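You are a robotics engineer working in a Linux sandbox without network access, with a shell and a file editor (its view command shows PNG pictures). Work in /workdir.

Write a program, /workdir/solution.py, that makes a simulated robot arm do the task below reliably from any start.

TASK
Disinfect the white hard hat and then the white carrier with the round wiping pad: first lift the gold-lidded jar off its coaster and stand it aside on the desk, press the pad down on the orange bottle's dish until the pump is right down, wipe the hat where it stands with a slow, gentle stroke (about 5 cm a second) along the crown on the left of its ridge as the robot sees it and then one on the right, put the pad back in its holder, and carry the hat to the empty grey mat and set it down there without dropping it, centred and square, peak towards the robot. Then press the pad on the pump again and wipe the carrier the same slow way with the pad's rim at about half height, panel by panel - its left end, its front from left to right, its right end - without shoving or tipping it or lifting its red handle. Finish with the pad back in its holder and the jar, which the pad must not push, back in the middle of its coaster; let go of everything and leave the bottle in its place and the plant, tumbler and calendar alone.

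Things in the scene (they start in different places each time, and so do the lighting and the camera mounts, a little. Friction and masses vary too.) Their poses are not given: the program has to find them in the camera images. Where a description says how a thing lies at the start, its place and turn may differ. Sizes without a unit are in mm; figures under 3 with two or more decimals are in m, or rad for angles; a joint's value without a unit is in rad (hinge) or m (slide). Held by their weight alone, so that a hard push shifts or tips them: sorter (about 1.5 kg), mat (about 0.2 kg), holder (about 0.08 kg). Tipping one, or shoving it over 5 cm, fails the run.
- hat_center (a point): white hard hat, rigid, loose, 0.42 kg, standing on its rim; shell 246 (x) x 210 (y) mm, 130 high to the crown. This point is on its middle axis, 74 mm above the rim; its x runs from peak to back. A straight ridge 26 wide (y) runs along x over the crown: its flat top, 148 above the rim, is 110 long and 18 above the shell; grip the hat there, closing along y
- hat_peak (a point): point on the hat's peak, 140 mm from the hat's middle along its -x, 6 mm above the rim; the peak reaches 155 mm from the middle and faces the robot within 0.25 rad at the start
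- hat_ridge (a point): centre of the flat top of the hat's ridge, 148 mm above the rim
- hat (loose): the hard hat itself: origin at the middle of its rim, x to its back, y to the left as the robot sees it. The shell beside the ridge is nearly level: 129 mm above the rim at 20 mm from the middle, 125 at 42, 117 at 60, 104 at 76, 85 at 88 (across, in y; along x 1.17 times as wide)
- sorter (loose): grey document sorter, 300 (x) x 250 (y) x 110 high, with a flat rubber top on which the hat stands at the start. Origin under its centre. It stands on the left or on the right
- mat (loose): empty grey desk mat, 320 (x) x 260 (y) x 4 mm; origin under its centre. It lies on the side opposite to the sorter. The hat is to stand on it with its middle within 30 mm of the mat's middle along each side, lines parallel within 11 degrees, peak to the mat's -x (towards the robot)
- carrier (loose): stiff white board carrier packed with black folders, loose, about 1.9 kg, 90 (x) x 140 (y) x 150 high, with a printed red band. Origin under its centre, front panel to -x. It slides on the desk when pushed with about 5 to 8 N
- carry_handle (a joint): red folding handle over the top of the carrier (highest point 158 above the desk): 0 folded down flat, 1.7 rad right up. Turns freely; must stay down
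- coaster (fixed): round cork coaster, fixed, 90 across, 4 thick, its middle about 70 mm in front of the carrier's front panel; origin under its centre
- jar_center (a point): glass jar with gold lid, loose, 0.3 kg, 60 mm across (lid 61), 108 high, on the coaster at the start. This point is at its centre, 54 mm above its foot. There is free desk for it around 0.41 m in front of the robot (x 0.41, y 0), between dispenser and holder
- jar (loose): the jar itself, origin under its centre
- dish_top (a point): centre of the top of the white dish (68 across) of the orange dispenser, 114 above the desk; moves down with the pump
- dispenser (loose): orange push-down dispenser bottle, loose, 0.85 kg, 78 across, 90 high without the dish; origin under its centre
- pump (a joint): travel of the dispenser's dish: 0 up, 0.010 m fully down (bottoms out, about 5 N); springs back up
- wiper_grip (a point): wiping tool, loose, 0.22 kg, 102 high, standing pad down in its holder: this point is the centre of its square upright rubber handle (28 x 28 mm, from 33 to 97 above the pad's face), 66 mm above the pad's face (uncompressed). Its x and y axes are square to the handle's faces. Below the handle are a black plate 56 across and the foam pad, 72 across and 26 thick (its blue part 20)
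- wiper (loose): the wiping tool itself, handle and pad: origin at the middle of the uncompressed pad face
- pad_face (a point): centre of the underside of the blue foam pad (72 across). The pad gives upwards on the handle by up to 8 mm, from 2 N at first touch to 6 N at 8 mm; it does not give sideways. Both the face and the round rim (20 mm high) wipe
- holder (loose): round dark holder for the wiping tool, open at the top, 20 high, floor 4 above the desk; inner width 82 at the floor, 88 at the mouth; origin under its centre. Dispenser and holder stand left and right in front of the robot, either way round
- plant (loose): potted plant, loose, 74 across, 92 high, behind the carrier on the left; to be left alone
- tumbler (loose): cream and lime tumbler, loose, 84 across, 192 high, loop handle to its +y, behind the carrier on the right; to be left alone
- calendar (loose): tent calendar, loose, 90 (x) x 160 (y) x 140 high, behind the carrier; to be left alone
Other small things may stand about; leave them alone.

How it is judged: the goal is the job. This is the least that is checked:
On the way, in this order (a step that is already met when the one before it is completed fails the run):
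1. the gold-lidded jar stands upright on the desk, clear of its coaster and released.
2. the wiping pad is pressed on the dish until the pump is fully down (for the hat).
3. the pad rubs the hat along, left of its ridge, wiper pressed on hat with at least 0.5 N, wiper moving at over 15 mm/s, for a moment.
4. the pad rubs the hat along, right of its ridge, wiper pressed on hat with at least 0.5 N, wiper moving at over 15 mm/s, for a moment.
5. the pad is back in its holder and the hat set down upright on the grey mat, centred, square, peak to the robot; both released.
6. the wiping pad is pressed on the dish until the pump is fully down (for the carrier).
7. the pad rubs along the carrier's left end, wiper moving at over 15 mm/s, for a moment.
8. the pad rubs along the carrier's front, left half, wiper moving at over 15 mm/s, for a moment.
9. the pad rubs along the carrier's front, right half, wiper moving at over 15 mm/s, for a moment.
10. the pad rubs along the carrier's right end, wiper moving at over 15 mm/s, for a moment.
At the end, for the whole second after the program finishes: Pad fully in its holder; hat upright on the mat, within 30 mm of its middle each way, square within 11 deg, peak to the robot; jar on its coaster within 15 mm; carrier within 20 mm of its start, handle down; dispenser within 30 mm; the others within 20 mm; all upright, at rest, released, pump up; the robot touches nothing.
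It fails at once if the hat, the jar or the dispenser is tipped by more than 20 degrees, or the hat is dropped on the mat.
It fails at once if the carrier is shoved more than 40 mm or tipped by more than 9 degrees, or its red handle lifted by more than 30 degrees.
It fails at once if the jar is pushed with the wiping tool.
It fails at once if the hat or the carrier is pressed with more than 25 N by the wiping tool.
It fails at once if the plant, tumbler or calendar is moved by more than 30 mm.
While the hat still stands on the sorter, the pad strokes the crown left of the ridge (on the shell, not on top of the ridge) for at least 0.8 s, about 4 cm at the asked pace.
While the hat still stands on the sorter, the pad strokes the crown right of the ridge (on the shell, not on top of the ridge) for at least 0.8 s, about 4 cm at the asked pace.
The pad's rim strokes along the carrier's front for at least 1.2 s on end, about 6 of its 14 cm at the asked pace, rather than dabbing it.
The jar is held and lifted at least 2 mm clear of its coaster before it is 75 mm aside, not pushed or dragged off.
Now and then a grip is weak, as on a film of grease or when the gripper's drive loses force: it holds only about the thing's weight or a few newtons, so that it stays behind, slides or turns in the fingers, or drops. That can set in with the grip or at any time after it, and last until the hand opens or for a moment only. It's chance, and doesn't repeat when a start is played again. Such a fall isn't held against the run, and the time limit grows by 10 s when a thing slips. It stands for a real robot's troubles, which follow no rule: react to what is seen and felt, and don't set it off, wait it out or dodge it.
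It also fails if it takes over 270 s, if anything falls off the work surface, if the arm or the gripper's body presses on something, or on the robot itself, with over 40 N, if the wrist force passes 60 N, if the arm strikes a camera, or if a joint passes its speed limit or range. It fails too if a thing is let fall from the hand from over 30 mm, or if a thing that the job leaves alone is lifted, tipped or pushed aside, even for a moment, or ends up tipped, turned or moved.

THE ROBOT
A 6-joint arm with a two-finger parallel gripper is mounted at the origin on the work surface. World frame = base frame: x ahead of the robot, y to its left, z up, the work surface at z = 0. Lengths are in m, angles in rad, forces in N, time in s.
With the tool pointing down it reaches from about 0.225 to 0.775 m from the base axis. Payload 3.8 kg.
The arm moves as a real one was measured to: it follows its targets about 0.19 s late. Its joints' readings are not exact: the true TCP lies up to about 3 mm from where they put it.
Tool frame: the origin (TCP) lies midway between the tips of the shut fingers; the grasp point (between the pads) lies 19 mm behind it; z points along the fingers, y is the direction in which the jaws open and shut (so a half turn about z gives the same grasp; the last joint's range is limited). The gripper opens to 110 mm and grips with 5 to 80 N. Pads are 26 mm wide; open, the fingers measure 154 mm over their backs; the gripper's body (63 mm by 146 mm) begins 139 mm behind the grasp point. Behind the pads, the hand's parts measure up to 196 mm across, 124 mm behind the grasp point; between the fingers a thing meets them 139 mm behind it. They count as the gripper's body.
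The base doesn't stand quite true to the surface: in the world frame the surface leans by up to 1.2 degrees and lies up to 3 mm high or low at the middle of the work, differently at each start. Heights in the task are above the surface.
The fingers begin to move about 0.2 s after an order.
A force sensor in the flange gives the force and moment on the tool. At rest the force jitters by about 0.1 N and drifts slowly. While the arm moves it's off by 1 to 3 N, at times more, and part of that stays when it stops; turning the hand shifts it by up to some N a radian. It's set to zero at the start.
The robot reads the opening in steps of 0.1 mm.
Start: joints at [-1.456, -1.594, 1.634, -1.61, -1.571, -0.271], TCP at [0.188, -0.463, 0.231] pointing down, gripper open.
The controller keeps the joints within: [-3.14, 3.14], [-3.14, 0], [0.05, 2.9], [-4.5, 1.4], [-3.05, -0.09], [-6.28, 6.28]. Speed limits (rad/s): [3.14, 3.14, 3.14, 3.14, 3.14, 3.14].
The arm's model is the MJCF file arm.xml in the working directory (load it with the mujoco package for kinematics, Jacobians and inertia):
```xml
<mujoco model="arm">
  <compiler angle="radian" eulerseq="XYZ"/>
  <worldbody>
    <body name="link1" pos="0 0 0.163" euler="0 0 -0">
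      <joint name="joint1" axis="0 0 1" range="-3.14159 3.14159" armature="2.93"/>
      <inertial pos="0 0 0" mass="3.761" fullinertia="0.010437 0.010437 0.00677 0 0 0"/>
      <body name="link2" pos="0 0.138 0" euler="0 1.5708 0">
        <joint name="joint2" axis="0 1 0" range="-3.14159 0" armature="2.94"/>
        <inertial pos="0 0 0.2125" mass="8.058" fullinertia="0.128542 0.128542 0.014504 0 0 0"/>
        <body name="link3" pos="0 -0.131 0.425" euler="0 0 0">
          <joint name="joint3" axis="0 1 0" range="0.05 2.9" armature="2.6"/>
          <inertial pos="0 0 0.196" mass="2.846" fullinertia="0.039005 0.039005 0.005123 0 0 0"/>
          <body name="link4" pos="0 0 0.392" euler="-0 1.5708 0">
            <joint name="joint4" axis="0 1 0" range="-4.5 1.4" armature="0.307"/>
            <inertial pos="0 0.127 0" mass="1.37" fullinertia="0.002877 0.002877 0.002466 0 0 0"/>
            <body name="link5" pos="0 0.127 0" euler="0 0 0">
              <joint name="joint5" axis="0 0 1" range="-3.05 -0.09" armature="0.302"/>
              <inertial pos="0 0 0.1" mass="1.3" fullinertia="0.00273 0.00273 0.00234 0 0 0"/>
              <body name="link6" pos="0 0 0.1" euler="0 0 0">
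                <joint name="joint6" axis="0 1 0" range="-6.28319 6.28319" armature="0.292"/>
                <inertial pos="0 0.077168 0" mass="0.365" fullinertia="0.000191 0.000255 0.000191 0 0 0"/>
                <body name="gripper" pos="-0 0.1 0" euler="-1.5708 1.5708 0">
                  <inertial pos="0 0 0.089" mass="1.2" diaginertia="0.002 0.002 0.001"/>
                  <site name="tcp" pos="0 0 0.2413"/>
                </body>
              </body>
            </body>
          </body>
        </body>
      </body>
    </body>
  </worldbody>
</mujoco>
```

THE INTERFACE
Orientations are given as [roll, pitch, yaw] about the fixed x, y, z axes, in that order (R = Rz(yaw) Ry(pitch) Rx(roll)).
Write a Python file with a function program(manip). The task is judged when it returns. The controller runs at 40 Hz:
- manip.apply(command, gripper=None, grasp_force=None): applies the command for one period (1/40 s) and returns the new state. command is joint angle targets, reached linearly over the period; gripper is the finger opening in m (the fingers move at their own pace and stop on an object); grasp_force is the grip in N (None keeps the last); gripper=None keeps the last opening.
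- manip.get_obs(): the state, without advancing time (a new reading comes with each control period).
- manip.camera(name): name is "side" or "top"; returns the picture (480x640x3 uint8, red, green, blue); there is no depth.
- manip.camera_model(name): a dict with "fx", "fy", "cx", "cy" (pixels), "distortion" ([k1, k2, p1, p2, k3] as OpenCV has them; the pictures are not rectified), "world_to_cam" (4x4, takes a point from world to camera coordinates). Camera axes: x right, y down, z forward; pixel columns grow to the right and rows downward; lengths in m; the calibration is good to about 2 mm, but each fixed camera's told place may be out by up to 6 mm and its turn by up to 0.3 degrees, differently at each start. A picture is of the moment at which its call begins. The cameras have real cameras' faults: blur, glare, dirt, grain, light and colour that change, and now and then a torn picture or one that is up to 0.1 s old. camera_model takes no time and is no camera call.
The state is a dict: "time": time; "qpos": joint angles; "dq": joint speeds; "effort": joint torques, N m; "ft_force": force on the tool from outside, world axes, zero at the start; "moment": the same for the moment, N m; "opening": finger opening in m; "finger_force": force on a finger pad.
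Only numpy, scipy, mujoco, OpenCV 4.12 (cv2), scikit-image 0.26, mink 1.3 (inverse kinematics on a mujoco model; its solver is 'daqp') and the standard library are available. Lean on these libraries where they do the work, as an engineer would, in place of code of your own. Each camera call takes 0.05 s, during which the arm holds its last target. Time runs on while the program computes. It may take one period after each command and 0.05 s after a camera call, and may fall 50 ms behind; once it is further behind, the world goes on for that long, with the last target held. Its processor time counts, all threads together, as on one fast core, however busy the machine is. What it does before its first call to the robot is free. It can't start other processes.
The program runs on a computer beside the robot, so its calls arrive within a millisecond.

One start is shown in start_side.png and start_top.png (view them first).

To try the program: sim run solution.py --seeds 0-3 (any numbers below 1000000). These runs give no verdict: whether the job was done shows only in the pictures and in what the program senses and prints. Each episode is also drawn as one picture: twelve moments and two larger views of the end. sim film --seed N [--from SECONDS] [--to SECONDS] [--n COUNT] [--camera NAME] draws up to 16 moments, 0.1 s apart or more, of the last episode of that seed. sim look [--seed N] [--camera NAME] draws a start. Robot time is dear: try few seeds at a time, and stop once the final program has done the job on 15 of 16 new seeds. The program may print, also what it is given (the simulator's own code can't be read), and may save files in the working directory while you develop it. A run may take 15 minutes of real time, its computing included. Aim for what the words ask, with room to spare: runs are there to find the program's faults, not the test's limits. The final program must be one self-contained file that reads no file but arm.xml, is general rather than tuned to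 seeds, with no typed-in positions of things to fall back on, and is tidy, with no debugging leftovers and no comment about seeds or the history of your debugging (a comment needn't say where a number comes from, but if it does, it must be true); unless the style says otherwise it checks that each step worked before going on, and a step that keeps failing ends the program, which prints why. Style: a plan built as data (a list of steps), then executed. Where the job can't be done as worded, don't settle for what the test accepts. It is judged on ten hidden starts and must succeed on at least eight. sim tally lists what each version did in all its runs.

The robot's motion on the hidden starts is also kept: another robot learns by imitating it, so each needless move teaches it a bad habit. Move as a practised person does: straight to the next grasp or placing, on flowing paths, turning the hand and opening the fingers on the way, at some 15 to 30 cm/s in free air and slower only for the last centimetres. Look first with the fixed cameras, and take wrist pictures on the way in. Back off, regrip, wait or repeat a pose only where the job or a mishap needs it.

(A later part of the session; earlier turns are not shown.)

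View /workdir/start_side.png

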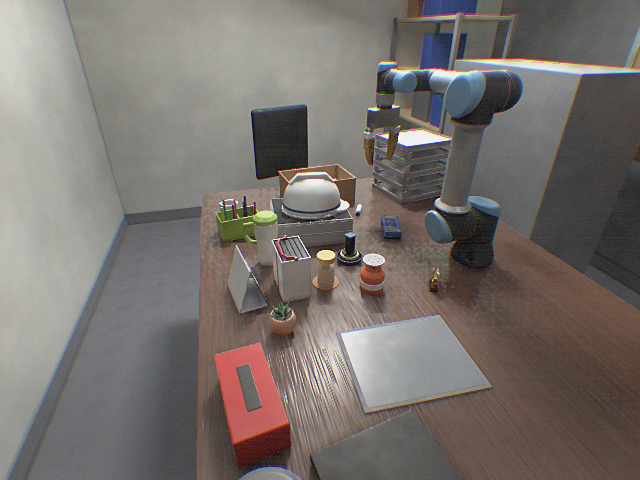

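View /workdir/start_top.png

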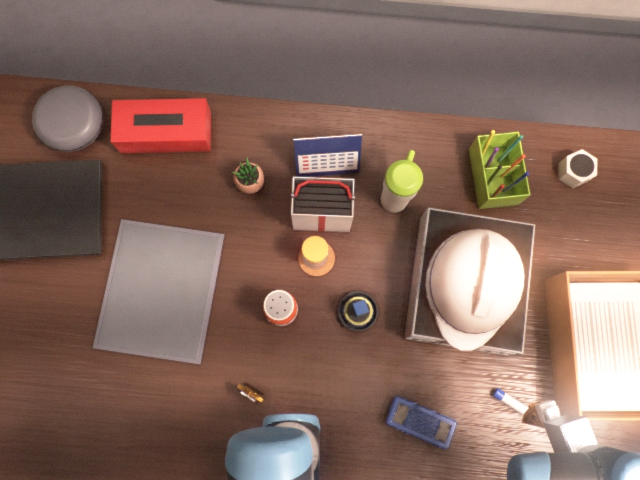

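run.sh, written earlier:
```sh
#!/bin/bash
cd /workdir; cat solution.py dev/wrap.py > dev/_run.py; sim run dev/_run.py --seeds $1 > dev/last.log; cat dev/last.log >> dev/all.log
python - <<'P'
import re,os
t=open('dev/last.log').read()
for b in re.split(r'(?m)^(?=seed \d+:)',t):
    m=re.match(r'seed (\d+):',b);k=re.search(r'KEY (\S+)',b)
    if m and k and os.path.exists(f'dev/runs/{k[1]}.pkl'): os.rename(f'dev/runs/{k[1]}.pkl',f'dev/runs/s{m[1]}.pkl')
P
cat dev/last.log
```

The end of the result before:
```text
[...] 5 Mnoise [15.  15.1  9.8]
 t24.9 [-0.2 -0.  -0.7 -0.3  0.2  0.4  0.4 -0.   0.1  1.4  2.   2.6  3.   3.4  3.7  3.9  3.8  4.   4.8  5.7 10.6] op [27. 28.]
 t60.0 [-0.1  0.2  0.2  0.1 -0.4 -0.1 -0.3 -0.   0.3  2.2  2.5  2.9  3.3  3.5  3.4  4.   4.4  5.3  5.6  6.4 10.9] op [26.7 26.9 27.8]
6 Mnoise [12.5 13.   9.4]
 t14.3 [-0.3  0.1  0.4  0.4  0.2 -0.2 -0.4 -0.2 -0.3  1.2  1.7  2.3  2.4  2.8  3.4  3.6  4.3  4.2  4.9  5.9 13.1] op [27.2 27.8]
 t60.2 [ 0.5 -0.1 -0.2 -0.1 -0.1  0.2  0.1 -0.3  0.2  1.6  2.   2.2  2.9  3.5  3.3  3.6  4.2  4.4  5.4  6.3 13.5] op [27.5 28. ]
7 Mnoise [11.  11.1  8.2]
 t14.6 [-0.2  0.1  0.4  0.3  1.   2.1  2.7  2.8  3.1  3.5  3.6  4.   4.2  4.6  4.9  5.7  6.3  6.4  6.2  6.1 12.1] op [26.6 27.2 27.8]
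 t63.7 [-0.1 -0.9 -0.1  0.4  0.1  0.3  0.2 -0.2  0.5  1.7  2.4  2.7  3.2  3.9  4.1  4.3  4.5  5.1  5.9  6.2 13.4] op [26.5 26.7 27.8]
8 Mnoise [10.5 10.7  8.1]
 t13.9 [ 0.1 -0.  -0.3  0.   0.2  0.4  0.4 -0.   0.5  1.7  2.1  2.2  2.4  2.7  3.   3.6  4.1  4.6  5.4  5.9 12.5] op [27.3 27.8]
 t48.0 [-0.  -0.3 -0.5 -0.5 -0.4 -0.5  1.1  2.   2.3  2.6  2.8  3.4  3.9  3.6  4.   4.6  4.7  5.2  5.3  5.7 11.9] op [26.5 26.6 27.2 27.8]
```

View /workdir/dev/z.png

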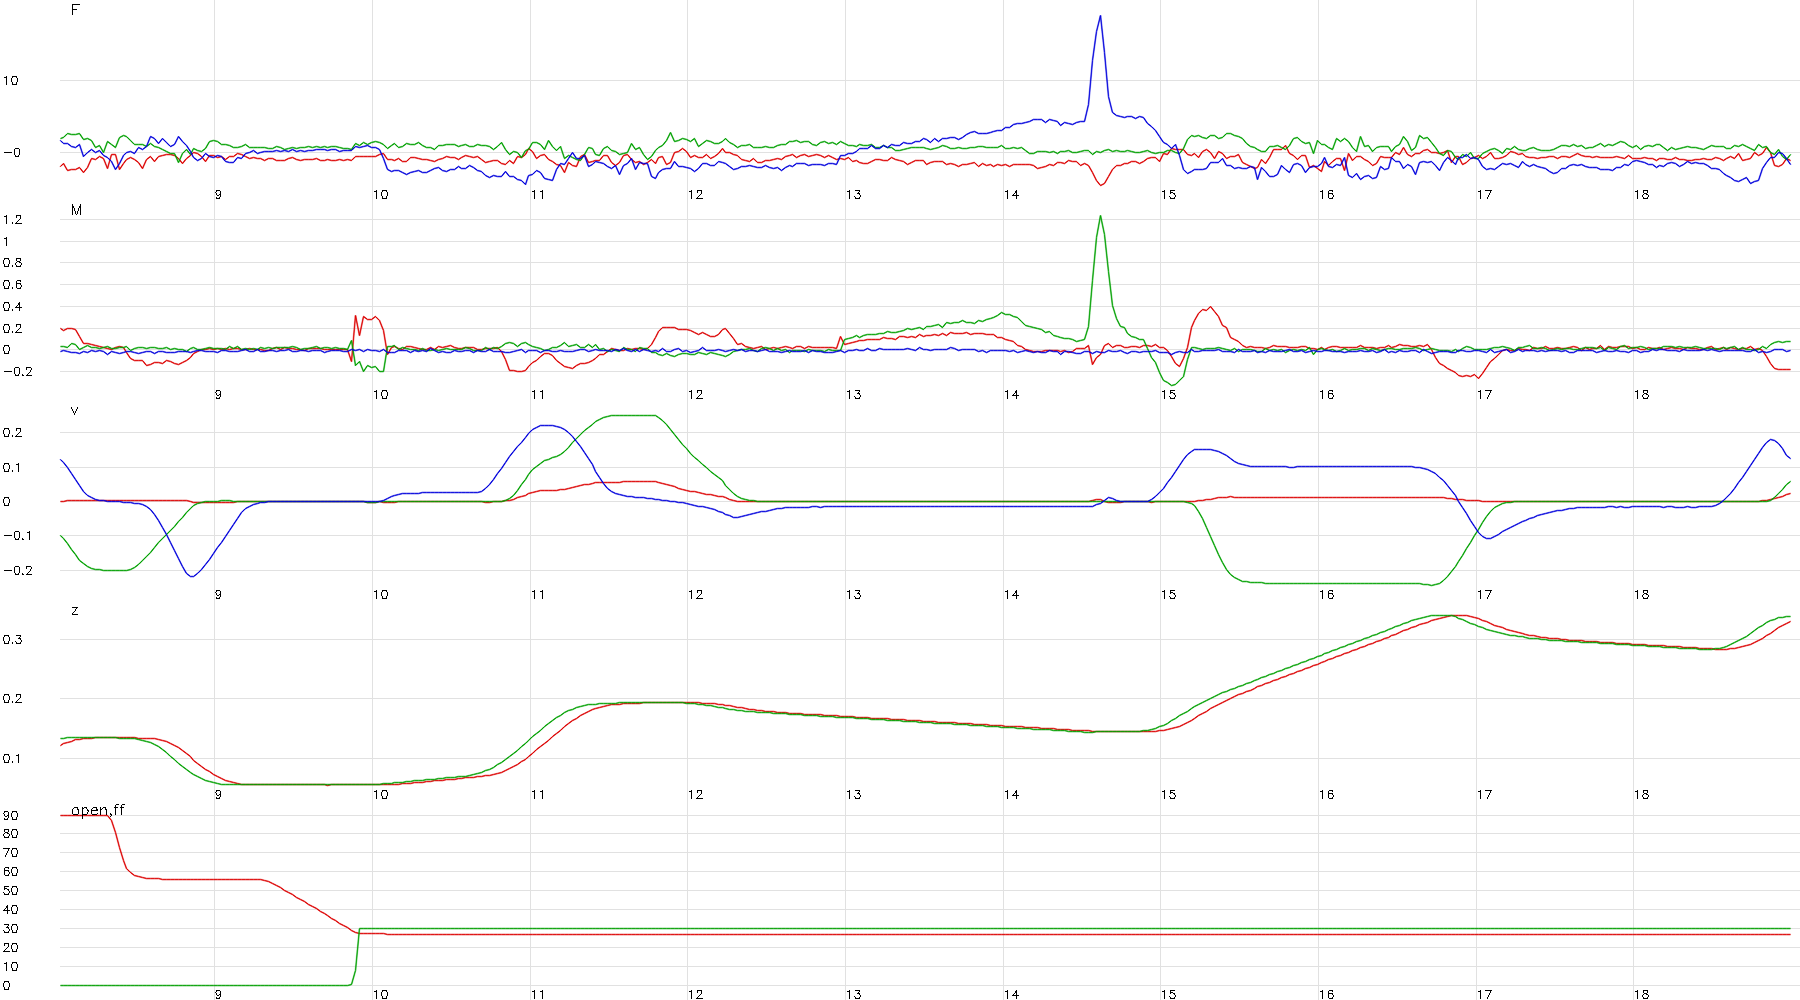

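```bash
cd /workdir; cp solution.py dev/v1.py; python - <<'E'
s=open('solution.py').read()
head=s[:s.index('# ------------------------------------------------------------------------------------- arm')]
def rep(a,b):
    global head
    assert head.count(a)==1,a
    head=head.replace(a,b)
rep('''The top camera finds things by their outlines. Touch does the rest: the first grasp measures the
camera's offset, every set-down refines the desk's lean, and the wrist moment (far steadier than
the wrist force while the arm moves) gives the sideways force on the pad. The job is the list
PLAN at the end. Poses''','''The top camera finds things by their outlines. Touch does the rest: the first two grips measure
the camera's offset, every touch refines the desk's lean, and the wrist moment (far steadier than
the wrist force while the arm moves) gives the sideways force on the pad. The job is the list
PLAN at the end. Poses''')
rep("TRIES = 5","TRIES = 6")
rep('''    """A step did not work and may be tried again."""
''','''    """A step did not work and may be tried again."""


class Slip(Mishap):
    """A mishap of the grip alone: everything else is still where it was thought to be."""
''')
rep('''    "dispenser": [ring''','''    "holder": [ring(.045, .020, -CORK)],
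    "dispenser": [ring''')
rep("DISH_TOP, PUMP_TRAVEL, PAD_TRAVEL = .114, .010, .008","DISH_TOP, PRESS = .114, .018            # a full press is the pump's travel and the pad's")
body='''# ------------------------------------------------------------------------------------- arm

def timed_path(waypoints, start_speed, speed, end_speed):
    """One pose per period along the waypoints, with rounded corners and limited acceleration."""
    corners = [waypoints[0] * SCALE]
    for p in waypoints[1:]:
        if np.linalg.norm(p * SCALE - corners[-1]) > 1e-4:
            corners.append(p * SCALE)
    if len(corners) == 1:
        return []
    pieces, u = [corners[0]], np.linspace(0, 1, 15)[:, None]
    for a, b, c in zip(corners, corners[1:], corners[2:]):
        before, after = (b + (p - b) * min(.48, .045 / np.linalg.norm(p - b)) for p in (a, c))
        pieces.append((1 - u) ** 2 * before + 2 * u * (1 - u) * b + u ** 2 * after)
    curve = np.vstack(pieces + [corners[-1]])
    length = np.r_[0, np.cumsum(np.linalg.norm(np.diff(curve, axis=0), axis=1))]
    s, ds = np.linspace(0, length[-1], int(length[-1] / .002) + 5, retstep=True)
    curve = np.column_stack([np.interp(s, length, c) for c in curve.T])
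    bend = np.linalg.norm(np.gradient(np.gradient(curve, ds, axis=0), ds, axis=0), axis=1)
    v2 = np.minimum(speed ** 2, 1.5 * ACCEL / (bend + 1e-9))
    v2[0], v2[-1] = start_speed ** 2, end_speed ** 2
    v = np.sqrt((v2 + 2 * ACCEL * abs(s - s[:, None])).min(axis=1))
    t = np.r_[0, np.cumsum(2 * ds / (v[1:] + v[:-1]))]
    ticks = np.linspace(0, t[-1], int(np.ceil(t[-1] / DT)) + 1)[1:]
    return PchipInterpolator(t, curve)(ticks) / SCALE


class Arm:
    """Cartesian control and recent readings. watch() runs after every period."""

    def __init__(self, manip, watch):
        self.manip, self.watch = manip, watch
        self.model = mujoco.MjModel.from_xml_path("arm.xml")
        self.data = mujoco.MjData(self.model)
        self.task = mink.FrameTask("tcp", "site", position_cost=1., orientation_cost=1.)
        self.state = manip.get_obs()
        self.recent = deque([self.state], maxlen=40)
        self.joints = mink.Configuration(self.model, self.state["qpos"])
        self.pose = self.target = self.measure(0)
        self.velocity = np.zeros(4)
        self.jaws, self.squeeze = self.state["opening"], None

    def measure(self, near_yaw):
        self.data.qpos[:] = self.state["qpos"]
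        mujoco.mj_kinematics(self.model, self.data)
        site = self.data.site("tcp")
        yaw = np.arctan2(site.xmat[3], site.xmat[0])
        return np.r_[site.xpos, nearest(yaw, near_yaw, 2 * np.pi)]

    def last(self, key, n):
        return np.array([state[key] for state in list(self.recent)[-n:]])

    def upward(self, n):
        return self.last("ft_force", n)[:, 2].mean()

    def moment(self, n):
        return self.last("moment", n).mean(axis=0)

    def step(self, target):
        self.velocity = (target - self.target) / DT
        self.target = target
        ahead = target + LEAD * np.clip(self.velocity, -FAST / SCALE, FAST / SCALE)
        self.task.set_target(mink.SE3.from_rotation_and_translation(
            mink.SO3.from_rpy_radians(np.pi, 0, ahead[3]), ahead[:3]))
        for _ in range(2):
            change = mink.solve_ik(self.joints, [self.task], 1., "daqp", 1e-6)
            self.joints.integrate_inplace(change, 1.)
        self.state = self.manip.apply(self.joints.q, self.jaws, self.squeeze)
        self.recent.append(self.state)
        self.pose = self.measure(target[3])
        self.watch()

    def nudge(self, xy=(0, 0), z=0.):
        self.step(self.target + np.r_[xy, z, 0])

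    def hold(self, seconds):
        for _ in range(round(seconds / DT)):
            self.step(self.target)

    def settle(self, within):
        for _ in range(30):
            if np.linalg.norm((self.pose - self.target)[:3]) < within:
                return
            self.step(self.target)

    def brake(self):
        """Comes to a smooth stop."""
        velocity = self.velocity
        periods = int(np.linalg.norm(velocity * SCALE) / (2 * ACCEL * DT)) + 1
        for share in np.arange(periods)[::-1] / periods:
            self.step(self.target + share * velocity * DT)

    def stop_at(self, pose):
        """Stops at once, by taking back the part of the motion that the arm has not yet made."""
        try:
            self.step(pose)
        finally:
            self.velocity = np.zeros(4)


# ----------------------------------------------------------------------------------- scene

class Estimate:
    """Kalman estimate of a few constants from measurements of their weighted sums."""

    def __init__(self, spread, noise):
        self.value = np.zeros(len(spread))
        self.covariance, self.noise = np.diag(spread) ** 2, noise

    def doubt(self, weights):
        return np.sqrt(weights @ self.covariance @ weights + self.noise ** 2)

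    def learn(self, weights, surprise):
        gain = self.covariance @ weights / self.doubt(weights) ** 2
        self.value += gain * surprise
        self.covariance -= np.outer(gain, weights @ self.covariance)


def desk_terms(xy):
    """Weights that turn the desk's height, lean in x and lean in y into its height at a place."""
    return np.array([1, xy[0] - .5, xy[1]])


# The room things take, as rounded boxes: half size in x and y, rounding radius, height.
BULK = {
    "jar": [(0, 0, .031, .108)],
    "coaster": [(0, 0, .045, COASTER_TOP)],
    "wiper": [(0, 0, PAD, .033), (0, 0, .020, .102)],
    "holder": [(0, 0, .047, .020)],
    "dispenser": [(0, 0, .039, DISH_TOP)],
    "carrier": [(*CARRIER_HALF, 0, .158)],
    "mat": [(.16, .13, 0, MAT_TOP)],
    "sorter": [(.15, .125, 0, SORTER_TOP)],
    "hat": [(.085, 0, .070, .020), (.018, 0, .105, .085), (.015, 0, .088, .117),
            (.040, 0, .050, .148)],
    "plant": [(0, 0, .039, .092)],
    "tumbler": [(0, 0, .055, .192)],
    "calendar": [(.045, .080, 0, .140)],
}
SUPPORTS = {"mat": MAT_TOP, "sorter": SORTER_TOP, "coaster": COASTER_TOP, "holder": HOLDER_FLOOR}


class Scene:
    """Where things are, in the robot's frame."""

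    def __init__(self, view):
        self.eye = view.eye
        self.seen = survey(view)        # as the camera has them
        self.placed = {}                # as the hand left them, less the camera's offset
        self.base = {"jar": COASTER_TOP, "wiper": HOLDER_FLOOR, "hat": SORTER_TOP}
        self.camera_offset = Estimate([.005, .005], .001)
        self.forget_desk()

    def forget_desk(self):
        self.desk = Estimate([.003, .011, .011], .0015)

    def corrected(self, seen):
        height = desk_terms(seen) @ self.desk.value
        parallax = (self.eye[:2] - seen[:2]) * height / (self.eye[2] - .1)
        return seen + np.r_[parallax + self.camera_offset.value, 0]

    def pose(self, name):
        if name in self.placed:
            return self.placed[name] + np.r_[self.camera_offset.value, 0]
        pose = self.corrected(self.seen[name])
        if name == "hat":               # seen at the brim, handled at the crown
            pose[:2] -= .12 * self.desk.value[1:]
        return pose

    def place(self, name, xy, yaw, base):
        self.placed[name], self.base[name] = np.r_[xy - self.camera_offset.value, yaw], base

    def stands_on(self, name, support):
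        """Whether a thing stands in the middle of a support (and the hat square on it)."""
        off = self.pose(name) - self.pose(support)
        if name == "hat" and abs(nearest(off[2], 0, 2 * np.pi)) > .08:
            return False
        return np.hypot(*off[:2]) < (.015 if name == "hat" else .007)

    def gaps(self, points, ignore):
        """For each piece of bulk: its top, and its distance from the points."""
        for name in set(BULK) - set(ignore):
            pose = self.pose(name)
            local = abs((points - pose[:2]) @ turn(pose[2]))
            for hx, hy, radius, top in BULK[name]:
                outside = np.maximum(local - [hx, hy], 0)
                yield top + self.base.get(name, 0), np.linalg.norm(outside, axis=-1) - radius

    def room(self, points, z, ignore):
        """Distance from the points to the nearest thing that reaches above z."""
        return np.min([np.ones(points.shape[:-1])]
                      + [gap for top, gap in self.gaps(points, ignore) if top > z], axis=0)

    def skyline(self, points, radius, ignore):
        """Height of the tallest thing within the radius of each point."""
        return np.max([top * (gap < radius) for top, gap in self.gaps(points, ignore)], axis=0)

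    def parking_flaw(self, spots):
        """How far spots fall short of being off the coaster, out of the pad's lane, and free."""
        carrier = self.pose("carrier")
        ahead = (carrier[:2] - spots) @ unit(carrier[2]) - CARRIER_HALF[0]
        aside = np.linalg.norm(spots - self.pose("coaster")[:2], axis=-1)
        return (np.maximum(.100 - aside, 0) + np.maximum(2 * PAD + .070 - ahead, 0)
                + np.maximum(.080 - self.room(spots, .01, ["jar"]), 0) / 3)

    def parking_spot(self):
        spots = FREE_DESK + np.mgrid[-.09:.041:.005, -.06:.061:.005].reshape(2, -1).T
        cost = np.linalg.norm(spots - FREE_DESK, axis=1) + 9 * self.parking_flaw(spots)
        return spots[cost.argmin()]

    def jar_parked(self):
        return self.parking_flaw(self.pose("jar")[:2]) < self.parking_flaw(self.parking_spot()) + .01

    def resting_spot(self, near):
        """Bare desk close by, where the wiper can stand to be gripped anew."""
        spots = FREE_DESK + np.mgrid[-.11:.16:.01, -.2:.201:.01].reshape(2, -1).T
        crowding = (np.maximum(.060 - self.room(spots, 0, ["wiper"]), 0)
                    + np.maximum(.080 - self.room(spots, .04, ["wiper"]), 0))
        return spots[np.argmin(np.linalg.norm(spots - near, axis=1) + 20 * crowding)]

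    def update(self, view, name):
        """Looks all over for one thing, and for the others where they were. Says whether the one
        was found standing upright."""
        for other, yaws in (("carrier", fan(.12, .06)), ("holder", fan(0, 1)), ("dispenser", fan(0, 1))):
            old = self.seen[other]
            seen, match = view.find(other, around(old, .03), old[2] + yaws)
            if match > .55:
                self.seen[other] = seen
        yaws = {"jar": (0,), "wiper": fan(.78, .26), "hat": fan(.8, .1)}[name]
        least = best = .6
        for level in (0., SORTER_TOP):
            seen, match = view.find(name, (.24, .74, -.54, .54), yaws, level)
            xy = self.corrected(seen)[:2]
            base = max((top for other, top in SUPPORTS.items()
                        if self.room(xy, 0, set(BULK) - {other}) <= 0), default=0.)
            print("   refind", name, level, seen.round(3), match, base)  # DEV
            if match > best and abs(base - level) < .01:
                best, self.seen[name], self.base[name] = match, seen, base
                self.placed.pop(name, None)
        return best > least


# ------------------------------------------------------------------------------------ hand

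# Width between the pads, opening to come and go with, grip force, height of the fingertips above
# the thing's foot, how far it can slide down before it drops, the radius it needs when carried,
# and the fastest it may meet a surface.
Grip = namedtuple("Grip", "width opening squeeze depth slide radius landing")
GRIPS = {
    "jar": Grip(.061, .090, 25, .086, .022, .045, .022),
    "wiper": Grip(.028, .056, 35, .062, .040, .050, .042),
    "hat": Grip(.026, .056, 40, .131, .017, .135, .022),
}


@dataclass
class Held:
    name: str
    taken: np.ndarray       # the hand's pose when it closed
    base: float             # height above the desk of what the thing stood on
    offset: float           # of the thing's axis, along the hand's x
    yaw: float              # the thing's yaw in the hand's frame
    opening: float
    unfelt_slide: float     # how much lower it might hang than is known
    slid: float = 0.        # how much lower it is known to hang
    secure: bool = True


class Hand:
    """Moving among the things, and taking, carrying and leaving them."""

    def __init__(self, manip):
        self.manip = manip
        self.arm = Arm(manip, self.watch)
        self.lookout = self.arm.pose    # the arm hides nothing from here
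        self.scene = None
        self.held = None
        self.destination = None         # (xy, base, yaw) of the put under way
        self.regrip = None              # where to grip again a thing that stayed behind
        self.free_force = 0.            # upward force before the latest touch

    # ---- sensing

    def watch(self):
        arm, held = self.arm, self.held
        if not held:
            return
        grip = GRIPS[held.name]
        if arm.state["opening"] < held.opening - .008:
            self.held = None
            if not self.above_pickup(held, grip.slide + .025):
                raise Mishap(f"the {held.name} fell from the fingers")
            self.regrip = held.taken
            raise Slip(f"the {held.name} stayed behind")
        if held.secure and arm.last("finger_force", 3).max() < .85 * grip.squeeze:
            raise Slip(f"the grip on the {held.name} went weak")

    def above_pickup(self, held, height):
        off = self.arm.pose - held.taken
        return np.hypot(*off[:2]) < .005 and off[2] < height

    def sideways(self, zero, below_tcp, n=1):
        """Horizontal force on the tool at a point below the TCP, from the wrist moment."""
        moment = self.arm.moment(n) - zero
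        return np.array([-moment[1], moment[0]]) / (FLANGE + below_tcp)

    def level(self, xy, height):
        """The TCP height that puts the held thing's foot (or else the fingertips) so high above
        the desk, and the desk terms on which that depends."""
        terms, held = desk_terms(xy), self.held
        if held:
            terms = terms - desk_terms(held.taken)
            height = height + held.taken[2] - held.base + held.slid
        return height + terms @ self.scene.desk.value, terms

    def pose_for(self, xy, height, yaw):
        """The hand's pose that puts the held thing's foot (or else the fingertips) there."""
        offset = self.held.offset if self.held else 0
        return np.r_[xy - offset * unit(yaw), self.level(xy, height)[0], yaw]

    def foot(self):
        """Where the held thing's foot is being sent, and how high above the desk."""
        target = self.arm.target
        return target[:2] + self.held.offset * unit(target[3]), target[2] - self.level(target, 0)[0]

    # ---- moving

    def follow(self, waypoints, speed=FAST, end_speed=0., jaws=None):
        """Moves through free air, setting the jaws once under way; stops on meeting anything."""
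        arm = self.arm
        start, under_way = arm.target, False
        for pose in timed_path([start] + waypoints, np.linalg.norm(arm.velocity[:3]), speed, end_speed):
            if jaws and (jaws > arm.jaws or np.linalg.norm((arm.pose - start)[:2]) > .02):
                arm.jaws = jaws
            arm.step(pose)
            under_way |= np.linalg.norm((arm.pose - start)[:3]) > .02
            jolt = arm.moment(2) - np.median(arm.last("moment", 40), axis=0)
            if under_way and (arm.upward(2) > 7 or np.linalg.norm(jolt) > 1):
                arm.stop_at(arm.pose)
                raise Mishap("bumped into something")

    def arch(self, xy, height, yaw):
        """Waypoints that rise, cross by the lowest arch that clears everything, and come down."""
        held, start, goal = self.held, self.arm.target, self.pose_for(xy, height, yaw)
        u = np.linspace(0, 1, 41)
        line = start + u[:, None] * (goal - start)
        radius, ignore = (GRIPS[held.name].radius, [held.name]) if held else (.06, [])
        headroom = max(HEADROOM, held.unfelt_slide + .014 if held else 0)
        floor = [self.level(p, top + headroom)[0]
                 for p, top in zip(line, self.scene.skyline(line[:, :2], radius, ignore))]
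        line[:, 2] = np.maximum(floor, line[:, 2])
        if held and self.above_pickup(held, .01):       # straight up until it must have come along
            line[0, 2] = max(line[0, 2], start[2] + 2 * GRIPS[held.name].slide + .005)
        line[-1, 2] = max(line[-1, 2], goal[2] + .012)
        waypoints, k = [line[0]], 0
        while k < len(u) - 1:
            slopes = (line[k + 1:, 2] - line[k, 2]) / (u[k + 1:] - u[k])
            k += 1 + np.flatnonzero(slopes > slopes.max() - 1e-3)[-1]
            waypoints.append(line[k])
        return waypoints + [goal]

    def feel_down(self, threshold, lowest, speed=CREEP, creep_from=0., give=1., comply=False):
        """Goes down until the upward force has risen by the threshold. Returns the TCP heights of
        the first touch and of the end, or None for the end if it got to the lowest height or
        further than give past the first touch. With comply, it yields to a push from the side."""
        arm = self.arm
        free = np.median(arm.last("ft_force", 24)[:, 2])
        first, zero = arm.pose[2], None
        for tick in itertools.count():
            if arm.pose[2] < max(lowest, first - give):
                arm.brake()
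                return first, None
            touching = arm.upward(3) - free > .9
            if not touching:
                first, free = arm.pose[2], free + .08 * (arm.upward(1) - free)
            if tick == 8:
                zero = arm.moment(4)
            push = self.sideways(zero, .06, 2) if comply and tick > 8 else np.zeros(2)
            aside = .01 * np.clip(push - np.clip(push, -.4, .4), -1, 1)
            pace = np.clip(CREEP + 5 * (arm.target[2] - creep_from), CREEP, speed)
            arm.nudge(aside * DT, -(CREEP if touching else pace) * DT)
            if arm.upward(2) - free > threshold + 40 * (pace - CREEP):
                end, self.free_force = arm.pose[2], free
                arm.stop_at(np.r_[arm.target[:2], end, arm.target[3]])
                return first, end

    def touch(self, xy, height, yaw, threshold, jaws=None, **feel):
        """Goes over a surface and down onto it. A height near the expected one refines the desk;
        any other means that the held thing has slid. Returns what feel_down does."""
        desk, held = self.scene.desk, self.held
        expected, terms = self.level(xy, height)
        doubt = 2.5 * desk.doubt(terms)
        speed, spare = (GRIPS[held.name].landing, held.unfelt_slide) if held else (CREEP, .002)
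        self.follow(self.arch(xy, height + doubt + spare, yaw), end_speed=speed, jaws=jaws)
        lowest = expected - doubt - .012 - feel.get("give", 0)
        first, end = self.feel_down(threshold, lowest, speed, expected + doubt, **feel)
        print("   touch %.1f doubt %.1f give %.1f" % ((first - expected) * 1e3, doubt * 1e3, (first - (end or 0)) * 1e3))  # DEV
        if end is None and first < lowest + .002:
            self.scene.forget_desk()
            raise Mishap("felt nothing where there should be a surface")
        if end is None:
            raise Slip("the grip gave way under the pressure")
        if abs(first - expected) < doubt + .002:
            desk.learn(terms, first - expected)
        elif held:
            held.slid += first - expected
        elif first > expected + doubt + .006:
            raise Mishap("the fingertips landed on something")
        if held:
            held.unfelt_slide = .008
        return first, end

    # ---- taking and leaving

    def roomy_yaw(self, name, xy, yaws):
        """Of the yaws, the nearest one to the hand's that leaves room for the open fingers."""
        grip = GRIPS[name]
        reach = (grip.opening / 2 + .012) * unit(yaws + np.pi / 2).T
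        room = self.scene.room(np.array([xy + reach, xy - reach]), grip.depth - .01, [name])
        crowding = np.maximum(.030 - room.min(axis=0), 0)
        return yaws[np.argmin(abs(yaws - self.arm.target[3]) + 200 * crowding)]

    def grip_yaw(self, name, pose):
        """Closing centres a thing only along the jaws, so the wiper is gripped across the last
        grip: across the jar's at first, later across the one with which it was left."""
        now = self.arm.target[3]
        if name == "hat":
            return nearest(pose[2], now, np.pi)
        if name == "jar":
            return self.roomy_yaw(name, pose[:2], nearest(0, now, np.pi) + fan(1.5, .1))
        across = pose[2] + np.pi / 2 if name in self.scene.placed else np.pi / 2
        return self.unwound(nearest(pose[2], across, np.pi / 2))

    def unwound(self, yaw):
        """The yaw or its opposite: the nearer one, or if neither is, the one that unwinds the wrist."""
        now = self.arm.target[3]
        return nearest(yaw, now + np.clip(np.pi - now, -.3, .3), np.pi)

    def close_on(self, grip):
        """Closes gently. If one finger arrives first the hand gives way, so the thing stays put."""
        arm = self.arm
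        across = unit(arm.target[3] + np.pi / 2)
        arm.squeeze, gap, shift = grip.squeeze, None, None
        for tick in range(120):
            arm.jaws = arm.jaws - .05 * DT if arm.jaws > grip.width - .006 else 0
            if tick < 8 or (gap is None and arm.state["finger_force"] < .05):
                zero = np.median(arm.last("moment", 6), axis=0)
            elif gap is None:
                gap = max(arm.state["opening"] - grip.width, 0) / 2
            push = self.sideways(zero, 0) @ across
            if gap is not None and shift is None and abs(push) > .3:
                shift = np.sign(push) * gap
                print("   centre %.1f" % (shift * 1e3))  # DEV
            move = np.clip(shift or 0, -.001, .001)
            shift = shift and shift - move
            arm.nudge(move * across)
            if arm.jaws == 0 and not shift and np.ptp(arm.last("opening", 4)) < .0003:
                return

    def take(self, name):
        arm, scene, grip = self.arm, self.scene, GRIPS[name]
        pose, base = scene.pose(name), scene.base[name]
        yaw = self.grip_yaw(name, pose)
        if self.regrip is not None:
            there, self.regrip = self.regrip, None
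            self.follow([np.r_[there[:2], arm.target[2], there[3]], there], speed=.15)
        elif name == "hat":     # the ridge is low, so the fingertips first feel for the shell
            shell = base + SHELL(grip.opening / 2) - .003
            _, z = self.touch(pose[:2], shell, yaw, 2.5, jaws=grip.opening)
            self.follow([np.r_[pose[:2], z + .003, yaw]])
        else:
            strayed = name == "wiper" and base == 0
            self.follow(self.arch(pose[:2], base + grip.depth, yaw), jaws=grip.opening + .03 * strayed)
        self.close_on(grip)
        opening, hand = arm.state["opening"], arm.target
        if abs(opening - grip.width) > .005:
            raise Mishap(f"the fingers closed to {1000 * opening:.0f} mm on the {name}")
        if name != "hat" and name not in scene.placed:
            across = unit(hand[3] + np.pi / 2)
            scene.camera_offset.learn(across, (hand[:2] - pose[:2]) @ across)
            print("   offset", (scene.camera_offset.value * 1e3).round(1), round(hand[3], 2))  # DEV
        offset = (scene.pose(name)[:2] - hand[:2]) @ unit(hand[3])
        yaw = nearest(0, pose[2] - hand[3], np.pi) if name == "hat" else 0
        self.held = Held(name, hand, base, offset, yaw, opening, grip.slide)

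    def open_fingers(self, name):
        arm, grip = self.arm, GRIPS[name]
        self.held, self.destination, arm.jaws = None, None, max(arm.jaws, grip.opening)
        for _ in range(60):
            arm.hold(DT)
            if arm.state["opening"] > grip.width + .010:
                return
        raise Failure("the fingers do not open")

    def leave(self, base):
        held = self.held
        self.scene.place(held.name, self.foot()[0], self.arm.target[3] + held.yaw, base)
        self.open_fingers(held.name)

    def put(self, xy, base, yaw):
        self.destination = xy, base, yaw
        self.touch(xy, base, yaw, 3.)
        self.leave(base)

    # ---- mishaps

    def set_down_with_care(self):
        """Stands down, at the nearest good place, a thing that may have moved in the fingers."""
        arm, held = self.arm, self.held
        grip, here = GRIPS[held.name], arm.target[:2]
        held.unfelt_slide = grip.slide
        if self.above_pickup(held, grip.slide + .05):
            self.follow([np.r_[held.taken[:2], arm.target[2], held.taken[3]]])
            self.feel_down(3., held.taken[2] + .001, grip.landing, held.taken[2])
            self.open_fingers(held.name)
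            self.regrip = held.taken
            return
        if held.name == "wiper":
            xy, base, yaw = self.scene.resting_spot(here), 0., arm.target[3]
        else:
            xy, base, yaw = min([(held.taken[:2], held.base, held.taken[3]), self.destination],
                                key=lambda place: np.linalg.norm(place[0] - here))
        self.follow(self.arch(xy, base + grip.slide + .006 - held.slid, yaw), end_speed=grip.landing)
        self.feel_down(3., self.level(xy, base - held.slid - .035)[0], grip.landing)
        self.leave(base)

    def recover(self, name, look):
        """Frees the hand of the thing and, if need be, gets out of the camera's way to find it."""
        arm = self.arm
        if self.held:
            self.held.secure = False
        arm.brake()
        if self.held:
            self.set_down_with_care()
        else:
            self.open_fingers(name)
        if look:
            self.regrip = None
            self.follow(self.arch(self.lookout[:2], self.lookout[2], self.unwound(arm.target[3])))
            arm.settle(.002)
            if not any(self.scene.update(View(self.manip, 3), name) for _ in range(2)):
                raise Failure(f"the {name} is nowhere to be seen standing upright")


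# ------------------------------------------------------------------------------------- job

# The carrier's panels: outward direction, distance from its middle, half the stroke's length, and
# the least share of the stroke worth making. Strokes run anticlockwise as seen from above.
Panel = namedtuple("Panel", "facing distance half least")
PANELS = {
    "left end": Panel(np.pi / 2, CARRIER_HALF[1], .042, .3),
    "front": Panel(np.pi, CARRIER_HALF[0], .064, .65),
    "right end": Panel(3 * np.pi / 2, CARRIER_HALF[1], .042, .3),
}


class Job(Hand):
    """The steps of the plan."""

    def __init__(self, manip):
        super().__init__(manip)
        self.beside = None              # the panel that the pad has just left

    def look(self):
        self.scene = Scene(View(self.manip, 3))

    def park_jar(self):
        spot = self.scene.parking_spot()
        self.put(spot, 0., self.roomy_yaw("jar", spot, self.arm.target[3] + fan(1.5, .1)))

    def return_jar(self):
        coaster = self.scene.pose("coaster")
        self.put(coaster[:2], COASTER_TOP, self.grip_yaw("jar", coaster))

    def shelve_hat(self):
        mat = self.scene.pose("mat")
        self.put(mat[:2], MAT_TOP, nearest(mat[2] - self.held.yaw, self.arm.target[3], 2 * np.pi))

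    def stow_wiper(self):
        """Leaves it with the jaws along y, as the next grip needs them."""
        xy = self.scene.pose("holder")[:2]
        _, end = self.touch(xy, HOLDER_FLOOR, self.unwound(0), 3.5, comply=True)
        if self.held.slid > .008:
            raise Mishap("the pad did not go down into its holder")
        self.leave(HOLDER_FLOOR)

    def pump(self):
        """Presses until pad and pump have both bottomed out, which takes 6 N."""
        held = self.held
        first, end = self.touch(self.scene.pose("dispenser")[:2], DISH_TOP, self.arm.target[3], 9.,
                                give=PRESS + .010)
        self.arm.hold(.2)
        if first - end < PRESS - .005:
            raise Mishap("the pump did not go right down")
        if first - end > PRESS + .003:
            held.slid -= first - end - PRESS - .001
        if held.slid > .010:
            raise Slip("the wiper has slid down in the fingers")

    def wipe_hat(self, side):
        """Strokes the crown with the pad half compressed: away from the robot on the left
        (side 1), back towards it on the right (side -1). Drag shows that the pad is rubbing."""
        arm, held, hat = self.arm, self.held, self.scene.pose("hat")
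        x = fan(.045, WIPE * DT)
        lane = side * np.c_[x, np.full_like(x, PAD + .024)]
        rim = lane[:, None] + ring(PAD, 0, None).points
        crown = SHELL(np.hypot(rim[..., 0] / 1.17, rim[..., 1]).min(axis=1))
        self.touch(hat[:2] + turn(hat[2]) @ lane[0], self.scene.base["hat"] + crown[0] - .002,
                   arm.target[3], 1.8)
        if held.slid > .010:
            raise Mishap("the pad came down too high on the hat")
        zero = np.median(arm.last("moment", 20), axis=0)
        along, rubbed = side * unit(hat[2]), 0.
        for tick, rise in enumerate(np.diff(crown)):
            drag = -self.sideways(zero, GRIPS["wiper"].depth, 2) @ along
            press = arm.upward(4) - self.free_force
            rubbed += DT * (drag > .3)
            yielding = np.clip(.005 * (press - 3.5), -.008, .02)
            arm.nudge(along * WIPE * DT * min(1, (tick + 1) / 4), rise + yielding * DT)
        arm.brake()
        print("   rubbed %.2f press %.1f drag %.1f" % (rubbed, press, drag))  # DEV
        if rubbed < 1.3:
            raise Slip("the pad did not rub along the hat")

    def free_stroke(self, panel, middle, along):
        """The pad's height, the longest stretch of the panel that the neighbours leave free, and
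        the room along it. The pad goes above half height only if there is no other way."""
        s = fan(panel.half, .002)
        for height in (.066, .100, .122):
            line = middle + s[:, None] * along
            room = self.scene.room(line, height - .007, ["carrier", "wiper"]) - PAD
            for margin, share in ((.014, .3), (.008, .15), (.004, 0)):
                ends = np.flatnonzero(np.diff(np.r_[0, room > margin, 0])).reshape(-1, 2)
                first, last = max(ends, key=np.ptp, default=(0, 0))
                if last - first > (panel.least + share) * len(s):
                    return height, s[first:last], room[first:last]
        raise Failure("there is no room for the pad beside the carrier")

    def way_round(self, panel, xy, height, yaw):
        """Waypoints round the corner from the previous panel, or None if that is not free."""
        if self.beside is None:
            return None
        carrier, (here, now) = self.scene.pose("carrier"), self.foot()
        angles = carrier[2] + np.linspace(self.beside.facing, panel.facing, 4)
        corner = carrier[:2] + self.beside.distance * unit(angles[0]) + panel.distance * unit(angles[-1])
        for standoff in (.012, .007):
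            way = np.vstack([here, corner + (PAD + standoff) * unit(angles).T, xy])
            if (xy - way[-2]) @ unit(angles[-1] + np.pi / 2) < .012:
                way = np.delete(way, -2, axis=0)
            if (way[1] - here) @ unit(angles[0] + np.pi / 2) < .012:
                way = np.delete(way, 1, axis=0)
            dense = np.vstack([np.linspace(p, q, 6) for p, q in zip(way, way[1:])])
            room = self.scene.room(dense, min(now, height) - .007, ["carrier", "wiper"]) - PAD
            if room.min() > min(.007, room[0], room[-1]) - .001:
                u = np.cumsum(np.linalg.norm(np.diff(way, axis=0), axis=1))
                start = self.arm.target[3]
                return [self.pose_for(p, now + k * (height - now), start + k * (yaw - start))
                        for p, k in zip(way[1:], u / u[-1])]
        return None

    def come_down_beside(self, xy, out, height, yaw):
        """Passes the carrier's top edge well wide of it, then closes in and lowers gently."""
        self.follow(self.arch(xy + .016 * out, .142, yaw) + [self.pose_for(xy, .128, yaw)], end_speed=.06)
        lowest = self.level(xy, height)[0]
        if self.feel_down(4., lowest + .003, .06, lowest)[1] is not None:
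            raise Mishap("the pad met something on its way down")

    def rub(self, out, along, distance, zero):
        """Slides along a panel, pressing far less than would move the carrier. Returns the
        longest unbroken time in touch."""
        arm, start = self.arm, self.arm.target
        drift, run, longest = 0., 0., 0.
        ticks = int(abs(distance) / (WIPE * DT)) + 3
        for tick in range(ticks):
            press = self.sideways(zero, GRIPS["wiper"].depth) @ out
            excess = np.clip(press - 1.5, -1.5, 2.5)
            drift += .002 * excess * DT
            speed = np.sign(distance) * WIPE * min(1, (tick + 1) / 4, (ticks - tick) / 4)
            arm.nudge((speed * along + (.0015 * excess + drift) * out) * DT)
            run = run + DT if press > .25 else 0
            longest = max(longest, run)
            if (start - arm.target)[:2] @ out > .005:
                raise Slip("the pad gives way beside the carrier")
        print("   rub %.2f inward %.1f" % (longest, (start - arm.target)[:2] @ out * 1e3))  # DEV
        return longest

    def wipe_panel(self, name):
        arm, held, panel, carrier = self.arm, self.held, PANELS[name], self.scene.pose("carrier")
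        out, along = unit(carrier[2] + panel.facing), unit(carrier[2] + panel.facing + np.pi / 2)
        middle = carrier[:2] + (panel.distance + PAD) * out
        height, s, room = self.free_stroke(panel, middle, along)
        first, legs = 0, [s[-1] - s[0]]
        if room[0] < min(.011, room[-1] - .002):        # too tight to start at: slide in and out
            first, legs = -1, [-legs[0], legs[0]]
        standoff = np.clip(room[first] / 2, .003, .007)
        start = middle + s[first] * along + standoff * out
        yaw = self.unwound(carrier[2] + panel.facing)   # the fingers' backs face along the panel
        print("   panel", height, s[[0, -1]].round(3), room[[0, -1]].round(3), len(legs), round(yaw, 2))  # DEV
        way, self.beside = self.way_round(panel, start, height, yaw), None
        if way:
            self.follow(way, speed=.22)
        else:
            self.come_down_beside(start, out, height, yaw)
        arm.hold(.2)
        zero = arm.moment(3)
        while self.sideways(zero, GRIPS["wiper"].depth) @ out < .5:
            arm.nudge(-.011 * DT * out)
            if (start - self.foot()[0]) @ out > standoff + .014:
                raise Slip(f"did not feel the carrier's {name}")
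        arm.stop_at(arm.target + np.r_[((arm.pose - arm.target)[:2] @ out - .0001) * out, 0, 0])
        print("   contact %.1f" % ((self.foot()[0] - middle) @ out * 1e3))  # DEV
        held.offset -= .4 * ((self.foot()[0] - middle) @ out) * (out @ unit(yaw))
        longest = max([self.rub(out, along, leg, zero) for leg in legs])
        if longest < min(1.6, .7 * abs(legs[0]) / WIPE):
            raise Slip(f"the pad lost touch with the carrier's {name}")
        self.follow([arm.target + np.r_[np.clip(room[-1] / 2, .002, .007) * out, 0, 0]], speed=.04)
        self.beside = panel

    def withdraw(self):
        self.follow([self.arm.target + [0, 0, .08, 0]])
        self.arm.settle(.001)


# What the step is for, the thing it needs in the hand, its action and arguments, and how to tell
# that a recovery has already left the thing where the step was to put it.
Step = namedtuple("Step", "what holding action args done", defaults=[(), lambda scene: False])
PLAN = [
    Step("find everything", None, Job.look),
    Step("stand the jar aside", "jar", Job.park_jar, done=Scene.jar_parked),
    Step("wet the pad for the hat", "wiper", Job.pump),
    Step("wipe the hat left of its ridge", "wiper", Job.wipe_hat, (1,)),
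    Step("wipe the hat right of its ridge", "wiper", Job.wipe_hat, (-1,)),
    Step("put the pad in its holder", "wiper", Job.stow_wiper),
    Step("carry the hat to the mat", "hat", Job.shelve_hat,
         done=lambda scene: scene.stands_on("hat", "mat")),
    Step("wet the pad for the carrier", "wiper", Job.pump),
    Step("wipe the carrier's left end", "wiper", Job.wipe_panel, ("left end",)),
    Step("wipe the carrier's front", "wiper", Job.wipe_panel, ("front",)),
    Step("wipe the carrier's right end", "wiper", Job.wipe_panel, ("right end",)),
    Step("put the pad back in its holder", "wiper", Job.stow_wiper),
    Step("put the jar back on its coaster", "jar", Job.return_jar,
         done=lambda scene: scene.stands_on("jar", "coaster")),
    Step("lift the hand clear", None, Job.withdraw),
]


def execute(job, step):
    """Does one step, first taking the thing it needs. After a mishap it recovers and tries again,
    with a new look at the desk unless it was a mere slip."""
    look = False
    for attempt in range(TRIES):
        try:
            if attempt and step.holding:
                job.recover(step.holding, look or attempt > 2)
                look, job.beside = False, None
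                if step.done(job.scene):
                    return
            if step.holding and not job.held:
                job.take(step.holding)
            return step.action(job, *step.args)
        except Mishap as mishap:
            print("MISHAP %.2f" % job.arm.state["time"], job.arm.pose.round(3))  # DEV
            print(f"Trying to {step.what}: {mishap}.")
            look |= not isinstance(mishap, Slip)
    raise Failure(f"it went wrong {TRIES} times")


def program(manip):
    job = Job(manip)
    for step in PLAN:
        print("%.1f %s" % (job.arm.state["time"], step.what))  # DEV
        try:
            execute(job, step)
        except Failure as failure:
            print(f"Stopped, could not {step.what}: {failure}.")
            return
    print("Done.")
'''
open('solution.py','w').write(head.replace("from collections","import itertools\nfrom collections")+body)
E
dev/run.sh 5-6 | grep -v "^    [0-9.]* \(find\|lift\)"
```

```text
seed 5: stopped at 71.60 s: the program stopped with an error, or used up its computing time (71.6 s, 0.2 s of it while the program computed)
  peaks (forces smoothed over 0.04 s; joint_speed as a share of its limit): {'wrist_N': 16.45, 'joint_speed': 0.47}
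  printed:
    Traceback (most recent call last):
      File "/workdir/dev/_run.py", line 1042, in program
        pickle.dump(dict(log=log,pics=pics,top_m=manip.camera_model('top'),side_m=manip.camera_model('side'),seen=sc and sc.seen,end=[manip.camera('top') for i in range(3)],plane=sc and sc.desk.plane),open('dev/runs/%s.pkl'%key,'wb'))
                                                                                                                                                                                          ^^^^^^^^^^^^^
    AttributeError: 'Estimate' object has no attribute 'plane'
    KEY 0.03978
    0.0 stand the jar aside
       centre 1.0
       offset [-0.7 -0.7] 2.34
       touch 0.1 doubt 5.0 give 0.4
    7.1 wet the pad for the hat
       centre -3.7
       offset [ 2.5 -3.7] 1.47
       touch 3.6 doubt 7.2 give 21.1
    14.2 wipe the hat left of its ridge
       touch -1.4 doubt 5.2 give 0.7
       rubbed 1.77 press 3.0 drag 1.0
    19.4 wipe the hat right of its ridge
       touch -3.3 doubt 5.8 give 0.7
       rubbed 1.72 press 4.5 drag 1.8
    23.5 put the pad in its holder
       touch -0.1 doubt 3.8 give 1.9
    27.2 carry the hat to the mat
       touch -1.1 doubt 8.9 give 0.7
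       centre -0.9
    MISHAP 31.55 [ 0.532 -0.365  0.23   3.069]
    Trying to carry the hat to the mat: the grip on the hat went weak.
       centre 0.2
       touch -0.2 doubt 7.4 give 0.3
    38.7 wet the pad for the carrier
       centre -0.5
       touch -0.5 doubt 3.9 give 18.0
    46.9 wipe the carrier's left end
       panel 0.066 [-0.042  0.042] [0.038 0.057] 1 4.68
       contact 3.0
       rub 1.75 inward 0.8
    52.5 wipe the carrier's front
       panel 0.066 [-0.064  0.064] [0.04 0.1 ] 1 3.11
       contact 2.6
       rub 2.62 inward 0.7
    57.5 wipe the carrier's right end
       panel 0.066 [-0.042  0.042] [0.141 0.081] 1 4.68
       contact -3.1
       rub 1.75 inward 0.9
    62.2 put the pad back in its holder
       touch 0.7 doubt 3.8 give 1.8
    65.5 put the jar back on its coaster
       centre -1.0
       touch 1.3 doubt 4.2 give 0.7
    Done.
seed 6: stopped at 72.10 s: the program stopped with an error, or used up its computing time (72.1 s, 0.23 s of it while the program computed)
  peaks (forces smoothed over 0.04 s; joint_speed as a share of its limit): {'wrist_N': 15.98, 'joint_speed': 0.52}
  printed:
    Traceback (most recent call last):
      File "/workdir/dev/_run.py", line 1042, in program
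        pickle.dump(dict(log=log,pics=pics,top_m=manip.camera_model('top'),side_m=manip.camera_model('side'),seen=sc and sc.seen,end=[manip.camera('top') for i in range(3)],plane=sc and sc.desk.plane),open('dev/runs/%s.pkl'%key,'wb'))
                                                                                                                                                                                          ^^^^^^^^^^^^^
    AttributeError: 'Estimate' object has no attribute 'plane'
    KEY -0.03389
    0.0 stand the jar aside
       centre -0.4
       offset [0.3 0.2] 2.14
    MISHAP 4.33 [ 0.566 -0.015  0.091  2.142]
    Trying to stand the jar aside: the grip on the jar went weak.
       centre -0.0
       offset [0.3 0.2] 2.14
       touch 2.5 doubt 5.8 give 0.4
    9.1 wet the pad for the hat
       centre -3.0
       offset [ 2.9 -3.5] 1.54
       touch -1.2 doubt 7.3 give 18.4
    16.2 wipe the hat left of its ridge
       touch 0.0 doubt 5.5 give 0.4
       rubbed 1.80 press 3.4 drag 1.1
    21.5 wipe the hat right of its ridge
       touch -2.7 doubt 4.4 give 0.7
       rubbed 1.70 press 4.5 drag 1.6
    25.4 put the pad in its holder
       touch 0.7 doubt 3.8 give 1.8
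    28.6 carry the hat to the mat
       touch 3.3 doubt 8.9 give 0.7
       centre -3.4
       touch -0.0 doubt 7.2 give 0.3
    37.4 wet the pad for the carrier
       centre -4.3
       touch -1.2 doubt 4.0 give 17.5
    45.7 wipe the carrier's left end
       panel 0.066 [-0.03   0.042] [0.014 0.078] 1 4.61
       contact 3.1
       rub 1.50 inward 0.0
    51.3 wipe the carrier's front
       panel 0.066 [-0.064  0.064] [0.117 0.051] 1 3.04
       contact 3.0
       rub 2.62 inward -0.8
    56.3 wipe the carrier's right end
       panel 0.066 [-0.042  0.006] [0.055 0.008] 1 4.61
       contact -4.1
       rub 1.03 inward 0.2
    60.3 put the pad back in its holder
       touch 0.7 doubt 3.8 give 2.2
    64.0 put the jar back on its coaster
       centre -3.5
    MISHAP 66.53 [ 0.407 -0.02   0.09   3.142]
    Trying to put the jar back on its coaster: the grip on the jar went weak.
       touch 0.4 doubt 4.5 give 0.4
    Done.
seed 5 drawn, picture: /workdir/pics/film_35_5.png
seed 6 drawn, picture: /workdir/pics/film_35_6.png
2 run
```

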